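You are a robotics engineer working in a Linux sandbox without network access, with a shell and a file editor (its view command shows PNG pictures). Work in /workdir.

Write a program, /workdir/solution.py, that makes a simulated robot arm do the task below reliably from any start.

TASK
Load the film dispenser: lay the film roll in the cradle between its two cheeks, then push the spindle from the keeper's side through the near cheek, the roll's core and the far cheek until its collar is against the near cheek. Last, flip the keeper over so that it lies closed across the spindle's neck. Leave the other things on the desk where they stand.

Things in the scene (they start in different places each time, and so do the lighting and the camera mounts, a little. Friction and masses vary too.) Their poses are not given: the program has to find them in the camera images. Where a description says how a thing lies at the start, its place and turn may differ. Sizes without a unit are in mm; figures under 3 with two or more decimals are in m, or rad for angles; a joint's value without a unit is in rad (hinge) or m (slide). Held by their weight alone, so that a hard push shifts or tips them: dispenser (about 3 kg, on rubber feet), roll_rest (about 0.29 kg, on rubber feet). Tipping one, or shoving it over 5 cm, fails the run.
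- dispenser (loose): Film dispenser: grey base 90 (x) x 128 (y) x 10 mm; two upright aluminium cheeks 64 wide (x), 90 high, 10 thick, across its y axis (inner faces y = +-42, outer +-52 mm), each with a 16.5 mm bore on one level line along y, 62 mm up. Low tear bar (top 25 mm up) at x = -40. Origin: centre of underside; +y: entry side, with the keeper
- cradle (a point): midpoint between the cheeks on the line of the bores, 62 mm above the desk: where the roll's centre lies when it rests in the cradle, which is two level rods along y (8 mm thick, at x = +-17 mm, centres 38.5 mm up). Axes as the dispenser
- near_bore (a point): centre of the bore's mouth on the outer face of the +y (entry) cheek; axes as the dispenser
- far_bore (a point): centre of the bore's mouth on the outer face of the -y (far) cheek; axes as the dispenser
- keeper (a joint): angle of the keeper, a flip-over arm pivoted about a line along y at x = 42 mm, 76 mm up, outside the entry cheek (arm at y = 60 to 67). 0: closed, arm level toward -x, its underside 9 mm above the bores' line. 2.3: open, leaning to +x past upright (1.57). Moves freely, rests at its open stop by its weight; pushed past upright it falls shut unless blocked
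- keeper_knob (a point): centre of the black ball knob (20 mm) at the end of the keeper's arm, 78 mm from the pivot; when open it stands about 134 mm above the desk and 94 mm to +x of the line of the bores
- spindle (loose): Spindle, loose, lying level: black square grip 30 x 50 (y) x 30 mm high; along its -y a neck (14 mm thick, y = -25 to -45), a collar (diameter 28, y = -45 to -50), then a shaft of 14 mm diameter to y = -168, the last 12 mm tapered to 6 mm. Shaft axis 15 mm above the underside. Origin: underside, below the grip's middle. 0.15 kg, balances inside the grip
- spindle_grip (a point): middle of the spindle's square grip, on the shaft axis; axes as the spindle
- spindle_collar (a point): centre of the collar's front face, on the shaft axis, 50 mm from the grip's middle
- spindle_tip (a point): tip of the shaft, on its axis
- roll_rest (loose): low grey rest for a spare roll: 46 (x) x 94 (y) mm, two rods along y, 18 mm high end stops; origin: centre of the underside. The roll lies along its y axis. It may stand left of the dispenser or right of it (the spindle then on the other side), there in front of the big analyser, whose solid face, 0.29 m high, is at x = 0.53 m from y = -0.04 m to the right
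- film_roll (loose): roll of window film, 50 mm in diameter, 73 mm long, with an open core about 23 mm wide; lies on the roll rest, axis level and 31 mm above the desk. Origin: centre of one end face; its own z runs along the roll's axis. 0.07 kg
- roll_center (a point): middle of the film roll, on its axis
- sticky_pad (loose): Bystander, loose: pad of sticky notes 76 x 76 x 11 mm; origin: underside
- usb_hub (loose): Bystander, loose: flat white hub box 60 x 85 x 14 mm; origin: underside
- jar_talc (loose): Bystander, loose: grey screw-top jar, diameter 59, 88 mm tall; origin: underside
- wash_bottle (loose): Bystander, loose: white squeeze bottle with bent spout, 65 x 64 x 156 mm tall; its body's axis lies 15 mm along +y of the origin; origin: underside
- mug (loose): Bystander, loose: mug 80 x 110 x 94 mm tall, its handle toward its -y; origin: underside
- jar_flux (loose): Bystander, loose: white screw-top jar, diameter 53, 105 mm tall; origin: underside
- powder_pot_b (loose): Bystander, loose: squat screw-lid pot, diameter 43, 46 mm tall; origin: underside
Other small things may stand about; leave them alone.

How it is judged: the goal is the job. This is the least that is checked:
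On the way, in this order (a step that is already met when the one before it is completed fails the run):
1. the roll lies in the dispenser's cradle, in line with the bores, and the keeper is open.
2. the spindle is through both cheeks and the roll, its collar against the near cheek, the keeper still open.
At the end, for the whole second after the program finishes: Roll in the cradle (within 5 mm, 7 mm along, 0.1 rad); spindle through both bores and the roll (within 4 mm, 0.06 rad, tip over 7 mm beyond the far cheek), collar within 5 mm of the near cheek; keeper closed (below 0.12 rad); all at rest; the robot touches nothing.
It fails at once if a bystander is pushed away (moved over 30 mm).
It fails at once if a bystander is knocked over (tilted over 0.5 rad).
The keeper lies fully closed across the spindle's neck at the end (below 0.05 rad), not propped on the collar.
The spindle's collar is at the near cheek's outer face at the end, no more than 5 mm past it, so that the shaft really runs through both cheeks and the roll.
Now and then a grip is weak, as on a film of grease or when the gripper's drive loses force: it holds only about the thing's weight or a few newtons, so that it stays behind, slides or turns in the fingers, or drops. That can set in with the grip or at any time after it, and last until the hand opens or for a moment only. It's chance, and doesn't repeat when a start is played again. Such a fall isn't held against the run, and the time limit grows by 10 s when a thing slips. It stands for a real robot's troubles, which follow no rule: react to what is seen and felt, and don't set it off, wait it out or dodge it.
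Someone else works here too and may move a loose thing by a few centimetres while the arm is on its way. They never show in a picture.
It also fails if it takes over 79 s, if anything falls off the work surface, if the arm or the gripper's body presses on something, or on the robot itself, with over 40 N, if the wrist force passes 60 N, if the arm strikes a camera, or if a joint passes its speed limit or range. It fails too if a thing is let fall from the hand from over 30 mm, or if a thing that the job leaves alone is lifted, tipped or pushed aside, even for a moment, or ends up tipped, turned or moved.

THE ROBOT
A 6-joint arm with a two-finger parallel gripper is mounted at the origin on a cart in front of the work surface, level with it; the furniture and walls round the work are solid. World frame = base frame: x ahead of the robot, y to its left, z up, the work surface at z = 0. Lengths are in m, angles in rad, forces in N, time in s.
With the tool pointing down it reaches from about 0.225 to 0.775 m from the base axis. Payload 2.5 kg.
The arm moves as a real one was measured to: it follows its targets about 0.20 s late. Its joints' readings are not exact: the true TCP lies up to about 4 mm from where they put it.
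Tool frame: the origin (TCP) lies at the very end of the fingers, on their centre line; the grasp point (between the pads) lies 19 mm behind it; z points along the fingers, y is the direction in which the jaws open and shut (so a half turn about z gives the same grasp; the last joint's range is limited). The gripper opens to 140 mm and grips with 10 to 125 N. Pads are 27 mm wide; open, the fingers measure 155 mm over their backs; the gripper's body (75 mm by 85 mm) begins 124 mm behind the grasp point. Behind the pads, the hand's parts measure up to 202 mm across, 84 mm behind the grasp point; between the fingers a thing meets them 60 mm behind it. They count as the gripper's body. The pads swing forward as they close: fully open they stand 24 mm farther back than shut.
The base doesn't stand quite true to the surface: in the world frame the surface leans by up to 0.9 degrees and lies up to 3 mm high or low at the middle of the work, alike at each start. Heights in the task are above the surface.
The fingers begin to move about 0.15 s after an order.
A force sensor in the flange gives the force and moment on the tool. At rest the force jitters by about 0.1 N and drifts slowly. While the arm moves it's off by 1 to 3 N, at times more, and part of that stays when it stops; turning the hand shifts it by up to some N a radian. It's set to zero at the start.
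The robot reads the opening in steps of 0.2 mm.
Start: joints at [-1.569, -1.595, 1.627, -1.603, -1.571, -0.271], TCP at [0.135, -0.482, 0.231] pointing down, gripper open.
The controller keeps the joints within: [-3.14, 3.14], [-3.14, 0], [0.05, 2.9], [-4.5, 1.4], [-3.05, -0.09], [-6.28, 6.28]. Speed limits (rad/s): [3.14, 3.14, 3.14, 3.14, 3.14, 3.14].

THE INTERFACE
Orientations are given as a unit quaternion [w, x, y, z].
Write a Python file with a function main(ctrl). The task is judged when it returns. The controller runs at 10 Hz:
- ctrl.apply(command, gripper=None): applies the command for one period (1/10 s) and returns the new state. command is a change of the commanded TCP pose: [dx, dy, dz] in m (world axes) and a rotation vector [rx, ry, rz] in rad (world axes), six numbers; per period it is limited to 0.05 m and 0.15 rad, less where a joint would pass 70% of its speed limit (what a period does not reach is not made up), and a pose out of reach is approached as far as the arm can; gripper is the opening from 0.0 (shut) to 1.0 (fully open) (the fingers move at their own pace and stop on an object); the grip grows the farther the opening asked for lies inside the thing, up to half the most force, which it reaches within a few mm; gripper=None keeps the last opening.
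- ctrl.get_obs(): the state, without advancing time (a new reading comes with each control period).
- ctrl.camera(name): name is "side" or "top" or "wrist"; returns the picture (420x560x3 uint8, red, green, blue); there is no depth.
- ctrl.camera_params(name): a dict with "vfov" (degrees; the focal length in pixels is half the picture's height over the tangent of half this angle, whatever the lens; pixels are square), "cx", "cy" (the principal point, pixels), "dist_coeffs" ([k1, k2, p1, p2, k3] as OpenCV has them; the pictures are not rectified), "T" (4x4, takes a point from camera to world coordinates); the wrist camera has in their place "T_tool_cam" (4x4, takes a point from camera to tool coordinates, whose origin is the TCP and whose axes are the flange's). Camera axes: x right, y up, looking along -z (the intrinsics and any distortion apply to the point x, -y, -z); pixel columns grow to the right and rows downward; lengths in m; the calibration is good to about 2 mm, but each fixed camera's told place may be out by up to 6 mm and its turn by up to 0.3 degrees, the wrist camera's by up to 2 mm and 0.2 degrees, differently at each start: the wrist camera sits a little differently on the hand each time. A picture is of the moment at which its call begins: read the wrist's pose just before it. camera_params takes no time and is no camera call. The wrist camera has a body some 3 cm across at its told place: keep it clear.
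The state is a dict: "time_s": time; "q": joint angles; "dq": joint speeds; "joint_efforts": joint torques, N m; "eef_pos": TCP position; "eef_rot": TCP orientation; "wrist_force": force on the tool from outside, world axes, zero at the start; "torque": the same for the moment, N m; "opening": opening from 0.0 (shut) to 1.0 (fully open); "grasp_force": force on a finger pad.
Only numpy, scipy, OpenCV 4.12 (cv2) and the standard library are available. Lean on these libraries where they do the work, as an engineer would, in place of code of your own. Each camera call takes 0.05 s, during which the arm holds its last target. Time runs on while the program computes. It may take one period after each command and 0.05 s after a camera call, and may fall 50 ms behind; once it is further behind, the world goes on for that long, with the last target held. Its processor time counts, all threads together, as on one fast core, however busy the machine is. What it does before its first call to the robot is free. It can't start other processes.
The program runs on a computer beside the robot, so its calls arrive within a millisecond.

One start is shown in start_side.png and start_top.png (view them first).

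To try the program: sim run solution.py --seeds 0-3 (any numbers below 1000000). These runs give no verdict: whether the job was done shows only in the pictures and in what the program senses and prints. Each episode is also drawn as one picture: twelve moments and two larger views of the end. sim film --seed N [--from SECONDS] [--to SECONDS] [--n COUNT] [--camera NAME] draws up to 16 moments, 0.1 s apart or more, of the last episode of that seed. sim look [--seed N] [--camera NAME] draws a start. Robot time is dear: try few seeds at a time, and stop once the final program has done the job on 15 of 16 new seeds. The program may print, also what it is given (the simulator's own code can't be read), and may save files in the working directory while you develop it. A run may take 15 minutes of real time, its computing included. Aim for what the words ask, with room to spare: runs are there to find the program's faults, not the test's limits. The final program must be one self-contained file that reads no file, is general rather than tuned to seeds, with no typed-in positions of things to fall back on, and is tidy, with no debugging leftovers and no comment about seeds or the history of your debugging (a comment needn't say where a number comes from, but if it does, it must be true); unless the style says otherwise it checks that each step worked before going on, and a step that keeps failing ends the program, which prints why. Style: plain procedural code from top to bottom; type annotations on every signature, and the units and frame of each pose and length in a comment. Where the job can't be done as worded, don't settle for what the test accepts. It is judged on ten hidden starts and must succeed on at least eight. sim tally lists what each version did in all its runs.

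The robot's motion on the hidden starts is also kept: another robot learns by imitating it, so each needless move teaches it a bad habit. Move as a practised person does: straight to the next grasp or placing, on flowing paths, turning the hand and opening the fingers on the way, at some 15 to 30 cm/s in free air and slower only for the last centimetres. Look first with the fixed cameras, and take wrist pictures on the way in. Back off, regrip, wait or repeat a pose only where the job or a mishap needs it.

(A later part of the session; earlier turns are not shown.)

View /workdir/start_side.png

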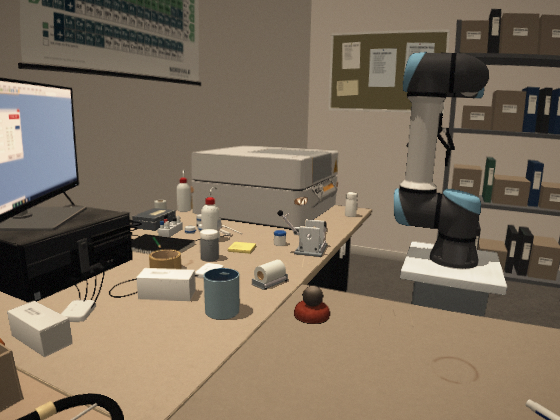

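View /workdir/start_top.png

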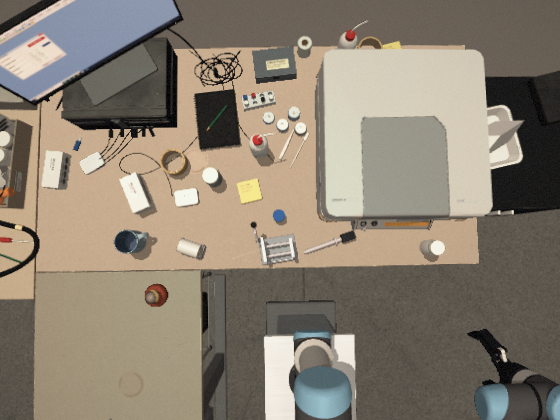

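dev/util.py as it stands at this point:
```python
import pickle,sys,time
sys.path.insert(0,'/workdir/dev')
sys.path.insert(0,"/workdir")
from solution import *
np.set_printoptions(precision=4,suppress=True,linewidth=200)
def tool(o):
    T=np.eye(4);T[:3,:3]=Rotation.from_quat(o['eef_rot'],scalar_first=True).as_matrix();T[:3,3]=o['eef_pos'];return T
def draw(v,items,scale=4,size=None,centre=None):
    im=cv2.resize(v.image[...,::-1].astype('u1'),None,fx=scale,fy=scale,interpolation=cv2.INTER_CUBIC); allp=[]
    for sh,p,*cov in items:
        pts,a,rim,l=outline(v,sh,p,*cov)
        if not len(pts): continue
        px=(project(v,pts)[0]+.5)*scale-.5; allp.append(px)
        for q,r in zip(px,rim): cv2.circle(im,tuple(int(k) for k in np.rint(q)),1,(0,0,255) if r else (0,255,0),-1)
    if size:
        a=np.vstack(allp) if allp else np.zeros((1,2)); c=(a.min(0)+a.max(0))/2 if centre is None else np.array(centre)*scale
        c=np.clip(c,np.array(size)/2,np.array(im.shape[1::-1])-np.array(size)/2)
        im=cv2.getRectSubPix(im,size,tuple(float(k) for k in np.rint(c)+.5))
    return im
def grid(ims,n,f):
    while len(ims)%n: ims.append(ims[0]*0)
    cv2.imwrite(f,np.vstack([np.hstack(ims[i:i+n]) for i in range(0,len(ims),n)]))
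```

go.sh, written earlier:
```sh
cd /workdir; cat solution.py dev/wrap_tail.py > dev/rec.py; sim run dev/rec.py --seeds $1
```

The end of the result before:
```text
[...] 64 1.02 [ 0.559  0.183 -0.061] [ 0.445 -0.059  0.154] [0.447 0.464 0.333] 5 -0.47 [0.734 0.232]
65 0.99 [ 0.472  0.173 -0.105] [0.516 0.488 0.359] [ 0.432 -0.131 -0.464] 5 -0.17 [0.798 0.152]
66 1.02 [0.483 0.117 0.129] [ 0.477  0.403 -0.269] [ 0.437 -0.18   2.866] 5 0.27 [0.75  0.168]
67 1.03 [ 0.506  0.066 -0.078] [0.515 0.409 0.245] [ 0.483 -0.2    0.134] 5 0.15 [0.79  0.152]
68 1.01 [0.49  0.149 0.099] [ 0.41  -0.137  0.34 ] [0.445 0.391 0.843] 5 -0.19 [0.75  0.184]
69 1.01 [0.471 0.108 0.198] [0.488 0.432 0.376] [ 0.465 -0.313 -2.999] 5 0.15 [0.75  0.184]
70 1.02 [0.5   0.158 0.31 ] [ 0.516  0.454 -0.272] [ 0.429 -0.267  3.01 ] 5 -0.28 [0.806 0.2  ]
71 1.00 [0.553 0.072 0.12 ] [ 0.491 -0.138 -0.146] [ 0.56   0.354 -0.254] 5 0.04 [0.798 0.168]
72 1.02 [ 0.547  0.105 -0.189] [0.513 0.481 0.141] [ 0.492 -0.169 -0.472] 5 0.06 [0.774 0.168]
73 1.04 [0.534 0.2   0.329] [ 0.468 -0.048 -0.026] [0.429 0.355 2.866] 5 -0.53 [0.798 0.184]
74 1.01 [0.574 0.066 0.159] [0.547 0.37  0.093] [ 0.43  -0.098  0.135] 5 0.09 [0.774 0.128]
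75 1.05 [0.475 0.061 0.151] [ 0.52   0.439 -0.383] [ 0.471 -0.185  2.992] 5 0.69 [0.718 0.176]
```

```bash
cd /workdir; cat > dev/show.py <<'E'
from util import *
def load(k): return pickle.load(open('/workdir/data/run%s.pkl'%k,'rb'))
if __name__=='__main__':
  for k in sys.argv[1:]:
    d=load(k); print('RUN',k,{n:(p*1e3).round(0)[[0,1,3]].tolist() for n,p in d['survey'].items()})
    for t in d['tracks']:
        print('%3d %5.2f %-4s %s %s'%(t['pic'],t['t'],t['name'][:4],'H' if t['held'] else ' ','ok' if t['ok'] else '--'),' '.join('%7.1f'%x for x in t['pose']*1e3),'|',' '.join('%.2f/%.2f'%f[1:] for f in t['fits']),'%.0fms'%(t['ms']*1e3), ('wide dz %.1f dp %.0f'%tuple((t['fits'][1][0]-t['prior'])[[2,4]]*1e3) if t['held'] and len(t['fits'])>1 else ''))
E
bash dev/go.sh 2; python3 dev/show.py 0
```

```text
seed 2: ran (14.58 s, 0.98 s of it while the program computed)
  peaks (forces smoothed over 0.04 s; joint_speed as a share of its limit): {'wrist_N': 27.02, 'joint_speed': 0.32}; upsets: ['spindle was moved 19 mm at 9.0 s']
  printed:
    roll done [-0.0001 -0.      0.0018  0.0002 -0.0002  0.027 ] False
    spindle bumped 0.0
    stopped: the spindle does not go home
    record 0
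seed 2 drawn, picture: /workdir/pics/film_3_2.png
1 run
RUN 0 {'dispenser': [472.0, 74.0, -195.0], 'roll': [512.0, 407.0, -52.0], 'spindle': [446.0, -106.0, -267.0]}
  1  3.77 roll   ok   510.1   412.1    30.7   -48.1     0.7     0.1 | 0.61/0.16 0.76/0.17 0.62/0.16 32ms 
  2  4.02 roll   --   510.1   412.1    30.7   -48.1     0.7     0.1 | 0.94/0.12 4ms 
  3  4.27 roll   --   510.1   412.1    30.7   -48.1     0.7     0.1 | 0.76/0.08 4ms 
  4  4.52 roll   ok   510.4   412.0    30.3   -48.6    -0.3     0.0 | 0.74/0.18 4ms 
  5  4.77 roll   ok   510.0   411.7    29.3   -47.1    -0.8    -0.2 | 0.81/0.30 4ms 
  6  5.02 roll   ok   509.7   410.9    28.6   -47.2    -2.2    -0.3 | 0.84/0.30 8ms 
  7  5.27 roll   ok   509.6   410.8    28.3   -46.1    -2.5     0.0 | 0.86/0.30 8ms 
  8  5.52 roll   ok   509.6   410.8    28.3   -45.3    -2.1     0.7 | 0.86/0.30 4ms 
  9  6.17 roll H ok    -0.3    -0.1    15.6     1.9    -0.0     9.0 | 0.77/0.20 0.78/0.20 8ms wide dz 0.5 dp 2
 10  6.42 roll H ok    -0.3    -0.1    15.7     2.4     0.1    16.5 | 0.77/0.20 0.77/0.20 12ms wide dz 0.2 dp 2
 11  6.67 roll H ok    -0.3    -0.1    15.7     2.6     0.3    21.1 | 0.78/0.20 0.79/0.20 16ms wide dz 0.0 dp 4
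 12  6.92 roll H ok    -0.3    -0.0    15.7     2.4     0.6    23.1 | 0.81/0.20 0.82/0.20 12ms wide dz -0.0 dp 6
 13  7.17 roll H ok    -0.3     0.0    15.6     2.4     0.9    24.7 | 0.89/0.20 0.90/0.20 20ms wide dz -0.1 dp 5
 14  7.42 roll H ok    -0.3     0.0    15.6     2.3     1.3    25.7 | 0.85/0.20 0.86/0.20 24ms wide dz -0.1 dp 6
 14  7.42 disp   ok   470.1    76.1    59.9  -199.8     6.4    -4.8 | 0.71/0.54 24ms 
 15  7.67 roll H ok    -0.3     0.0    15.6     2.3     1.5    26.7 | 0.85/0.20 0.85/0.20 12ms wide dz -0.1 dp 5
 15  7.67 disp   ok   470.2    75.8    59.6  -193.4     8.0    -6.4 | 0.62/1.16 0.62/1.16 0.47/1.15 208ms 
 16  7.91 roll H ok    -0.3     0.1    15.6     2.3     1.8    27.3 | 0.89/0.20 0.90/0.20 20ms wide dz 0.0 dp 6
 16  7.91 disp   ok   470.4    76.2    59.8  -193.1     7.5    -7.6 | 0.71/1.48 16ms 
 17  8.16 roll H ok    -0.3     0.1    15.7     2.2     2.0    27.4 | 0.80/0.20 0.81/0.20 24ms wide dz 0.2 dp 6
 17  8.16 disp   ok   470.5    75.9    60.0  -191.1     7.5    -7.9 | 0.59/1.33 0.59/1.33 0.34/1.26 184ms 
 18  8.38 roll H ok    -0.3     0.0    15.7     1.9     2.3    26.3 | 0.72/0.20 0.73/0.20 20ms wide dz 0.1 dp 6
 18  8.38 disp   ok   470.4    76.2    60.2  -190.6     8.2    -8.3 | 0.66/1.05 0.66/1.05 0.24/1.15 128ms 
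 19  8.63 roll H ok    -0.3     0.0    15.7     1.8     2.5    25.8 | 0.78/0.20 0.79/0.20 28ms wide dz 0.1 dp 6
 19  8.63 disp   ok   470.4    76.2    60.1  -190.1     9.1    -8.2 | 0.71/0.57 24ms 
 20  8.88 roll H ok    -0.3     0.1    15.7     1.9     2.7    26.6 | 0.69/0.20 0.70/0.20 28ms wide dz 0.2 dp 5
 20  8.88 disp   ok   470.4    76.2    59.9  -191.2     9.4    -7.9 | 0.76/0.51 24ms 
 21  9.13 roll H --    -0.3     0.1    15.7     1.9     2.7    26.6 | 0.55/0.20 0.57/0.20 0.30/0.17 0.55/0.15 0.47/0.14 0.32/0.18 0.56/0.20 60ms wide dz 0.7 dp 4
 21  9.13 disp   ok   470.3    76.2    60.0  -192.4    10.0    -8.2 | 0.76/0.58 20ms 
 22  9.38 roll H --    -0.3     0.1    15.7     1.9     2.7    26.6 | 0.48/0.16 0.46/0.14 0.28/0.16 0.45/0.14 0.17/0.13 0.35/0.18 0.45/0.15 56ms wide dz 6.0 dp -70
 22  9.38 disp   ok   470.3    76.1    60.4  -193.5    10.4    -8.3 | 0.73/0.64 16ms 
 23 10.03 roll   --   470.2    76.1    62.2  -193.3    10.2    18.7 | 0.53/0.24 0.53/0.24 0.36/0.20 80ms 
 24 10.28 disp   ok   470.4    76.0    60.6  -192.7    10.2    -8.4 | 0.72/0.68 20ms 
 24 10.28 spin   --   446.2  -105.6    15.0  -267.4     0.0     0.0 | 0.32/0.05 8ms 
 25 10.53 disp   ok   470.5    76.1    60.6  -191.5    10.0    -8.2 | 0.71/0.75 28ms 
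 25 10.53 spin   --   446.2  -105.6    15.0  -267.4     0.0     0.0 | 0.12/0.07 12ms 
 26 10.78 disp   ok   470.3    75.7    60.5  -192.4     9.9    -8.4 | 0.71/0.65 16ms 
 26 10.78 spin   --   446.2  -105.6    15.0  -267.4     0.0     0.0 | 0.12/0.13 8ms 
 27 11.03 disp   ok   470.5    75.5    60.5  -192.8     9.8    -8.7 | 0.73/0.69 12ms 
 27 11.03 spin   ok   462.3  -112.9    10.6  -267.0    -1.4    -3.3 | 0.18/0.34 0.87/0.34 0.42/0.39 100ms 
 28 11.28 disp   ok   471.3    75.2    60.4  -192.4     9.8    -9.2 | 0.69/0.40 0.71/0.39 0.36/0.47 140ms 
 28 11.28 spin   ok   463.0  -112.9    10.3  -265.8    -2.5    -6.3 | 0.84/0.47 12ms 
 29 11.53 disp   ok   471.1    74.9    60.2  -192.3    10.5    -9.3 | 0.68/0.31 0.69/0.30 0.68/0.31 132ms 
 29 11.53 spin   ok   463.0  -112.7     9.7  -265.6    -0.8    -8.2 | 0.79/0.52 12ms 
 30 11.78 disp   --   471.1    74.9    60.2  -192.3    10.5    -9.3 | 0.72/0.12 12ms 
 30 11.78 spin   ok   462.8  -112.4     9.7  -266.3    -0.8    -8.2 | 0.84/0.51 12ms 
 31 12.03 disp   --   471.1    74.9    60.2  -192.3    10.5    -9.3 | 1.00/0.04 12ms 
 31 12.03 spin   ok   462.6  -112.2    10.0  -265.7    -1.2    -8.8 | 0.86/0.51 12ms 
 32 12.28 disp   --   471.1    74.9    60.2  -192.3    10.5    -9.3 | 0.00/0.00 8ms 
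 32 12.28 spin   ok   462.5  -112.2    10.2  -265.4    -0.7    -8.7 | 0.88/0.50 16ms 
 33 12.93 spin H ok    -0.8     5.2     8.7     0.3     0.6    12.6 | 0.88/0.40 0.89/0.40 28ms wide dz 1.2 dp 8
```

View /workdir/pics/film_3_2.png

```bash
cd /workdir; cat > dev/steps.py <<'E'
from show import *
d=load(sys.argv[1]); a,b=map(float,sys.argv[2:4])
for tg,op,o,h in d['steps']:
    if a<=o['time_s']<=b:
        hp=same_turn(vector(tool(o)@TOOL_IN_HAND.T),tg[3])
        print('%.2f'%o['time_s'],' '.join('%6.1f'%x for x in hp*1e3),'|',' '.join('%5.1f'%x for x in (tg-hp)*1e3),'| op %.0f %.1f gf %.0f'%(op*1e3,o['opening']*140,o['grasp_force']),o['wrist_force'].round(1),o['torque'].round(2),h)
E
cat > dev/pics.py <<'E'
from show import *
d=load(sys.argv[1]); ims=[]; SH={'roll':ROLL,'spindle':SPINDLE,'dispenser':DISPENSER}
for i in map(int,sys.argv[2:]):
    n,o,im=d['pics'][i]; P=d['par'][n]
    v=make_view(im,P,tool(o)@P['T_tool_cam'] if n=='wrist' else P['T'],n=='wrist')
    it=[(SH[t['name']],compose(t['hand'],t['pose']) if t['held'] else t['pose'],[(SH[a],b) for a,b in t['covers']]) for t in d['tracks'] if t['pic']==i]
    v.image[~v.usable]+=(0,0,60); v.image=v.image.clip(0,255)
    ims.append(draw(v,it,1.7,(620,640),(290,185)) if n=='wrist' else draw(v,it,1.7,(620,640),(280,210))); cv2.putText(ims[-1],'%d t=%.2f'%(i,o['time_s']),(5,20),0,.7,(0,0,255),2)
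grid(ims,3,'/workdir/pics/a.png')
E
python3 dev/steps.py 0 5.3 15; python3 dev/pics.py 0 3 17 22 23 27 33
```

View /workdir/pics/a.png

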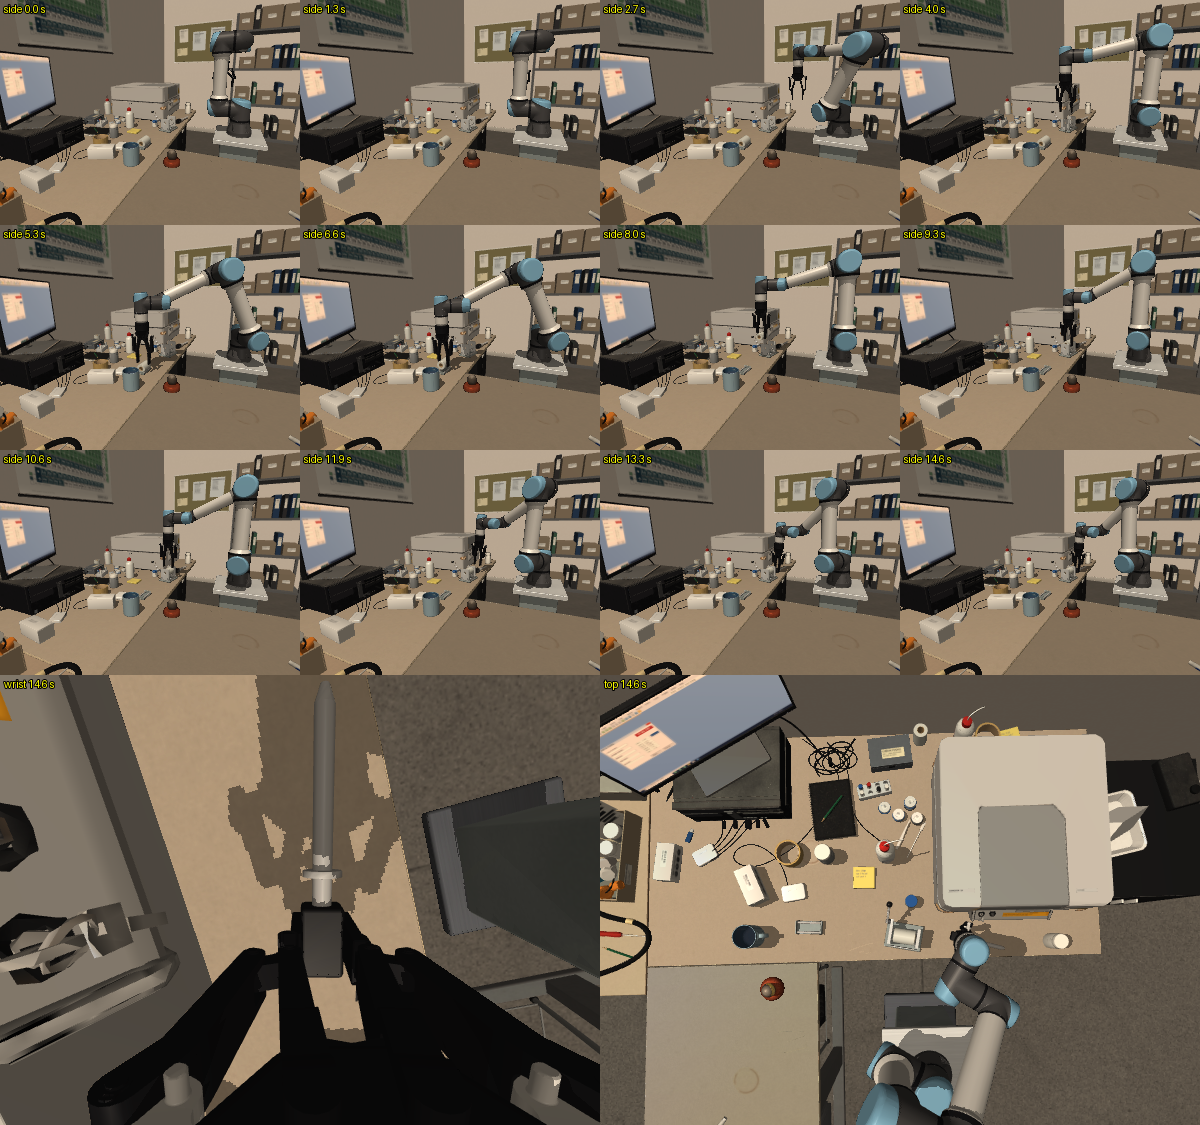

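```text
5.42  509.7  411.0   38.4  -47.1   -2.3    0.4 |  -0.1  -0.2 -13.9   1.0  -0.2  -0.4 | op 66 66.1 gf 0 [-1.  -0.2  0.2] [0.03 0.01 0.01] None
5.52  509.7  410.9   30.9  -46.7   -2.3    0.1 |  -0.1  -0.2 -14.2   0.6  -0.2  -0.1 | op 66 66.1 gf 0 [-1.  -0.7  0.6] [ 0.03 -0.01  0.  ] None
5.67  509.6  410.7   20.9  -46.2   -2.6    0.3 |   0.0  -0.0  -8.3   1.0   0.6  -0.3 | op 66 66.1 gf 0 [-0.2 -1.  -0.3] [0.04 0.   0.02] None
5.77  509.6  410.7   16.5  -45.8   -2.4    0.2 |   0.0   0.0  -4.2   0.5   0.3  -0.2 | op 66 66.1 gf 0 [-0.4 -1.1  0.3] [0.03 0.01 0.01] None
5.87  509.5  410.7   14.0  -45.5   -2.4    0.3 |   0.1   0.0  -1.6   0.2   0.3  -0.3 | op 66 66.1 gf 0 [-0.5 -1.1  0.2] [0.04 0.01 0.01] None
5.97  509.6  410.7   13.0  -45.3   -2.2    0.1 |   0.0   0.0  -0.6   0.0   0.2  -0.1 | op 38 66.1 gf 0 [-0.6 -0.6  0.2] [0.03 0.   0.01] None
6.07  509.6  410.7   12.6  -45.3   -2.2    0.0 |   0.0   0.0  -0.3   0.0   0.1  -0.0 | op 38 56.1 gf 0 [-0.5 -0.5  0.3] [ 0.03 -0.01  0.  ] None
6.17  510.0  410.8   12.8  -45.4   -1.8   -0.9 |  -0.3  -0.0  -0.5   0.1  -0.2   0.9 | op 38 47.0 gf 62 [-0.  -1.1  4.1] [-0.13 -0.13  0.02] None
6.32  509.9  410.7   13.0  -45.4   -1.9   -0.6 |  -0.2   0.0   5.4   0.1  -0.2   0.6 | op 38 47.0 gf 62 [ 0.4 -0.8 -0.2] [ 0.05 -0.22  0.02] roll
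6.42  509.4  410.6   15.7  -45.3   -2.6    0.8 |   0.3   0.2  18.6   0.0   0.5  -0.8 | op 38 47.0 gf 62 [-0.4 -0.7 -2.1] [ 0.03 -0.01  0.02] roll
6.57  509.6  410.7   28.6  -45.3   -2.4    0.5 |   0.1   0.1  25.2   0.0   0.3  -0.5 | op 38 47.0 gf 62 [-0.  -0.5 -2.1] [ 0.04 -0.02  0.01] roll
6.67  509.5  410.7   41.8  -45.3   -2.8    1.3 |   0.1  -0.1  44.4  -0.1   0.7  -1.3 | op 38 47.0 gf 62 [-0.9 -1.2 -3.2] [0.04 0.   0.01] roll
6.82  510.1  410.4   72.5  -45.5   -2.0   -0.1 |  -1.7 -10.9  38.8  -5.0  -0.0   0.1 | op 38 47.0 gf 62 [ 0.8  0.7 -0.7] [ 0.16 -0.02  0.01] roll
6.92  509.3  404.2   92.5  -48.1   -2.0    0.3 |  -4.3 -34.6  35.7 -15.9   0.2  -0.3 | op 38 47.0 gf 62 [-0.2  1.1  0.1] [ 0.32 -0.04  0.01] roll
7.07  507.1  380.6  118.0  -58.9   -1.5   -0.7 |  -5.1 -38.0  15.9 -17.4  -0.3   0.7 | op 38 47.0 gf 62 [-0.5  0.4 -0.1] [ 0.16 -0.02  0.01] roll
7.17  504.8  360.1  127.1  -67.9   -1.6   -0.3 |  -6.6 -52.1   9.4 -24.0  -0.0   0.3 | op 38 47.0 gf 62 [ 0.2  0.8 -0.2] [ 0.22 -0.02  0.01] roll
7.32  500.8  323.4  134.4  -84.8   -1.7   -0.2 |  -5.7 -42.9   3.9 -19.5   0.1   0.2 | op 38 47.0 gf 62 [-1.6 -0.6 -0.8] [ 0.07 -0.01  0.01] roll
7.42  498.2  300.0  136.8  -95.2   -1.6    0.1 |  -6.9 -53.3   3.6 -24.5   0.1  -0.1 | op 38 47.0 gf 62 [-0.2 -0.1 -1.1] [ 0.16 -0.02  0.01] roll
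7.57  494.0  262.3  139.6 -112.7   -1.4   -0.2 |  -6.8 -41.1   1.3 -21.3   3.4  -2.5 | op 38 47.0 gf 62 [-0.2 -0.3 -0.3] [ 0.03 -0.03  0.  ] roll
7.67  490.8  239.7  140.6 -123.8    0.2   -1.1 |  -7.4 -50.3   2.1 -25.0   2.5  -2.0 | op 38 47.0 gf 62 [ 0.1  0.4 -0.7] [ 0.15 -0.01  0.  ] roll
7.91  484.6  194.8  142.7 -146.1    2.5   -3.0 |  -4.1 -29.9   1.2  -9.5   1.7  -1.7 | op 38 47.0 gf 62 [-1.  -0.  -0.8] [ 0.16 -0.01  0.02] roll
8.06  481.9  173.5  143.5 -153.0    3.6   -4.0 |  -4.7 -37.3   1.5 -15.2   0.7  -2.2 | op 38 47.0 gf 62 [-0.7  0.7 -0.1] [ 0.19 -0.03 -0.  ] roll
8.16  479.8  154.2  144.2 -160.4    4.1   -5.0 |  -5.8 -44.9  -0.7 -19.9   0.8  -1.8 | op 38 47.0 gf 62 [-0.4 -0.2 -0.3] [ 0.13 -0.01  0.02] roll
8.38  475.1  115.2  143.6 -177.8    4.8   -6.7 |  -3.3 -25.6  -4.5  -9.2   0.4  -0.9 | op 38 47.0 gf 62 [-0.5 -0.2 -0.2] [0.1 0.  0. ] roll
8.53  473.0   97.4  139.9 -184.2    5.1   -7.7 |  -3.0 -21.6 -16.3  -8.2   0.8  -0.6 | op 38 47.0 gf 62 [-0.2 -0.2  0.5] [0.03 0.   0.02] roll
8.63  471.9   86.6  131.8 -188.3    5.4   -8.5 |  -1.7 -10.8 -26.7  -4.2   0.5   0.2 | op 38 47.0 gf 62 [-0.4 -2.  -0. ] [-0.11  0.03  0.02] roll
8.78  470.7   78.4  113.2 -191.7    5.7   -7.7 |  -0.4  -2.6 -20.8  -0.2   0.8  -0.6 | op 38 47.0 gf 62 [-0.6 -1.5 -0.9] [-0.03  0.01  0.02] roll
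8.88  470.7   76.8  102.1 -191.9    6.1   -8.2 |  -0.2  -0.9 -23.1   0.0   0.4  -0.1 | op 38 47.0 gf 62 [-0.8 -1.1 -0.6] [0.   0.02 0.01] roll
9.03  470.5   76.1   85.7 -192.0    6.3   -7.6 |   0.1  -0.1 -16.1  -1.1   0.3  -0.3 | op 38 47.0 gf 62 [-1.2 -0.8 -1.2] [0.01 0.   0.02] roll
9.13  470.6   76.0   77.0 -192.5    6.5   -7.8 |   0.1   0.0 -16.8  -0.6   0.2  -0.1 | op 38 47.0 gf 62 [-0.7 -1.5 -1. ] [0.02 0.02 0.01] roll
9.28  470.6   76.0   65.1 -193.0    6.6   -7.4 |   0.0   0.1 -10.8  -1.3   0.7  -0.9 | op 38 47.0 gf 62 [-0.4 -1.3 -0.9] [0.03 0.01 0.02] roll
9.38  470.6   76.1   59.2 -193.6    6.9   -7.8 |   0.0   0.1 -10.7  -0.7   0.4  -0.4 | op 38 47.0 gf 62 [-1.1 -1.  -0.3] [0.02 0.01 0.01] roll
9.53  470.5   76.1   51.7 -194.3    7.1   -7.8 |   0.2   0.0  -6.0  -1.1   0.5  -0.5 | op 38 47.0 gf 62 [-0.6 -1.3 -0.7] [0.03 0.02 0.02] roll
9.63  470.6   76.1   48.4 -194.7    7.4   -7.9 |   0.1  -0.0  -3.2  -0.7   0.3  -0.4 | op 38 47.0 gf 62 [-0.6 -1.1 -0.7] [0.02 0.02 0.02] roll
9.73  470.6   76.1   46.5 -195.2    7.5   -7.9 |   0.1   0.0  -1.3  -0.2   0.2  -0.4 | op 38 47.0 gf 62 [-0.7 -1.1 -0.8] [0.02 0.01 0.01] roll
9.83  470.6   76.1   45.7 -195.3    7.6   -8.0 |   0.1  -0.0  -0.4  -0.1   0.1  -0.3 | op 66 47.0 gf 62 [-0.6 -0.9 -0.6] [0.02 0.   0.02] None
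9.93  470.7   76.1   45.4 -195.3    7.7   -8.1 |   0.1  -0.0  -0.2  -0.1   0.0  -0.2 | op 66 56.9 gf 0 [-0.7 -1.   0.1] [0.02 0.01 0.02] None
10.03  470.7   76.1   45.3 -195.3    7.6   -8.3 |   0.0   0.0  -0.1  -0.0   0.1   0.0 | op 66 66.1 gf 0 [-0.8 -0.9  0.4] [ 0.01 -0.    0.02] None
10.18  470.7   76.1   45.6 -195.4    7.7   -8.0 |   0.0  -0.0   5.7   0.0  -0.0  -0.3 | op 66 66.1 gf 0 [-0.9 -1.3 -0.3] [0.02 0.   0.02] None
10.28  470.5   76.1   48.7 -195.3    7.6   -7.5 |   0.0  -0.1  18.5  -0.0   0.1  -0.8 | op 66 66.1 gf 0 [-0.6 -0.9 -1.1] [0.02 0.01 0.01] None
10.43  470.6   76.0   61.6 -195.4    7.7   -7.9 |  -0.3  -0.1  25.1   0.0   0.0  -0.4 | op 66 66.1 gf 0 [-0.8 -1.1 -0.7] [ 0.02 -0.    0.02] None
10.53  470.5   75.9   74.9 -195.4    7.6   -7.2 |  -0.6  -0.5  44.2  -0.1   0.1  -1.1 | op 46 66.1 gf 0 [-0.7 -0.6 -2.1] [0.02 0.01 0.02] None
10.68  470.4   74.4  105.0 -195.7    7.7   -8.7 | -10.5 -16.6  31.4  -6.6  -0.8   1.2 | op 46 46.8 gf 0 [ 0.2  0.6 -0.5] [ 0.19 -0.09  0.02] None
10.78  465.3   65.5  121.4 -198.6    7.4   -8.4 | -22.5 -37.8  18.6 -15.3  -1.7   2.3 | op 46 46.0 gf 0 [0.2 0.8 0.8] [ 0.26 -0.13  0.02] None
10.93  450.7   38.9  135.3 -209.1    6.1   -7.5 | -18.9 -36.8   4.7 -14.7  -1.5   2.4 | op 46 46.0 gf 0 [-0.7 -0.3  0.8] [ 0.09 -0.01  0.01] None
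11.03  441.3   18.7  138.4 -216.8    5.3   -6.3 | -14.9 -50.9   1.6 -20.3  -2.1   2.8 | op 46 46.0 gf 0 [-1.   0.4  0.3] [0.16 0.05 0.02] None
11.18  431.9  -17.1  139.8 -231.1    3.8   -6.5 |  -0.8 -43.8   0.2 -16.5  -2.2 -26.0 | op 46 46.0 gf 0 [-1.1 -0.7  0.1] [0.05 0.07 0.  ] None
11.28  432.0  -40.5  139.7 -239.9    3.5  -20.3 |  10.7 -54.7  -5.2 -20.2  -3.7 -55.5 | op 46 46.0 gf 0 [-2.1  0.4  1. ] [0.13 0.11 0.02] None
11.43  439.9  -78.0  135.3 -254.1    1.7  -58.0 |  11.1 -34.7 -20.2 -11.0  -4.1 -41.0 | op 46 46.0 gf 0 [-0.7 -0.7  1.5] [-0.04  0.12  0.02] None
11.53  446.2  -96.4  125.0 -260.2   -0.4  -79.9 |   8.2 -19.2 -38.2  -5.6  -2.2 -20.1 | op 46 46.0 gf 0 [-0.8 -1.7  1.5] [-0.09  0.13  0.  ] None
11.68  452.3 -110.7   98.6 -264.7   -1.7  -94.2 |   3.9  -5.3 -31.2  -1.0   0.9  -5.8 | op 46 46.0 gf 0 [-1.1 -1.6  0.1] [-0.01  0.17  0.01] None
11.78  454.8 -114.2   81.9 -265.4   -1.6  -97.9 |   3.2  -2.3 -33.9  -0.2   0.8  -2.1 | op 46 46.0 gf 0 [-0.8 -1.3  1.2] [0.04 0.17 0.02] None
11.93  457.2 -116.0   58.0 -265.6   -0.8  -98.9 |   1.8  -0.5 -22.2  -0.6   0.0  -1.1 | op 46 46.0 gf 0 [-0.6 -0.9  0.6] [0.07 0.18 0.02] None
12.03  458.4 -116.4   45.9 -265.8   -0.9  -99.6 |   1.8  -0.4 -22.5  -0.4   0.1  -0.4 | op 46 46.0 gf 0 [-0.6 -1.2  0.4] [0.07 0.19 0.02] None
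12.18  459.6 -116.7   30.0 -266.2   -0.8  -99.5 |   1.2  -0.2 -14.4   0.4  -0.4  -0.5 | op 46 46.0 gf 0 [-0.3 -0.7  0.3] [0.07 0.18 0.01] None
12.28  460.3 -116.9   22.2 -266.0   -1.1  -99.9 |   1.2  -0.2 -14.9   0.3  -0.1  -0.1 | op 46 46.0 gf 0 [-0.8 -1.3  0.7] [0.08 0.17 0.03] None
12.43  461.2 -117.1   11.7 -265.8   -1.1  -99.7 |   0.8  -0.2  -9.6   0.3   0.4  -0.3 | op 46 46.0 gf 0 [-1.  -1.1  0.3] [0.07 0.17 0.02] None
12.53  461.7 -117.2    6.7 -265.6   -1.0  -99.9 |   0.5  -0.1  -5.9   0.2   0.3  -0.1 | op 46 46.0 gf 0 [-0.8 -1.2 -0.1] [0.07 0.18 0.02] None
12.63  461.9 -117.3    3.4 -265.5   -0.8  -99.9 |   0.3  -0.1  -2.6   0.1   0.1  -0.1 | op 46 46.0 gf 0 [-1.  -1.5  0.3] [0.08 0.17 0.02] None
12.73  462.0 -117.3    1.8 -265.5   -0.7  -99.8 |   0.2  -0.0  -1.0   0.1   0.0  -0.2 | op 18 46.0 gf 0 [-0.8 -1.2  0.3] [0.07 0.18 0.03] None
12.83  462.1 -117.3    1.2 -265.4   -0.7  -99.9 |   0.1  -0.0  -0.4  -0.0   0.0  -0.1 | op 18 36.0 gf 0 [-1.  -0.9  0.5] [0.08 0.18 0.02] None
12.93  462.7 -117.6    1.7 -265.3   -1.2 -101.8 |  -0.5   0.3  -0.9  -0.1   0.4   1.8 | op 18 28.1 gf 60 [-4.7  1.2 16. ] [0.81 1.14 0.05] None
13.08  462.1 -117.3    1.4 -265.4   -0.8 -100.2 |  -0.5   0.2   5.4  -0.0   0.1   0.2 | op 18 27.5 gf 66 [-0.8 -0.9 -2.2] [0.15 0.26 0.03] spindle
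13.18  461.8 -117.3    3.2 -265.5   -0.7  -99.9 |   0.3  -0.0  -1.8   0.1  -0.1  -0.3 | op 18 29.5 gf 12 [-1.  -1.2 -0.5] [0.08 0.22 0.02] spindle
13.28  462.0 -117.3    3.0 -265.5   -0.8 -100.3 |   0.1  -0.0  -1.7   0.0   0.0   0.1 | op 18 29.7 gf 12 [-0.6 -0.4  0.5] [0.22 0.14 0.04] spindle
```

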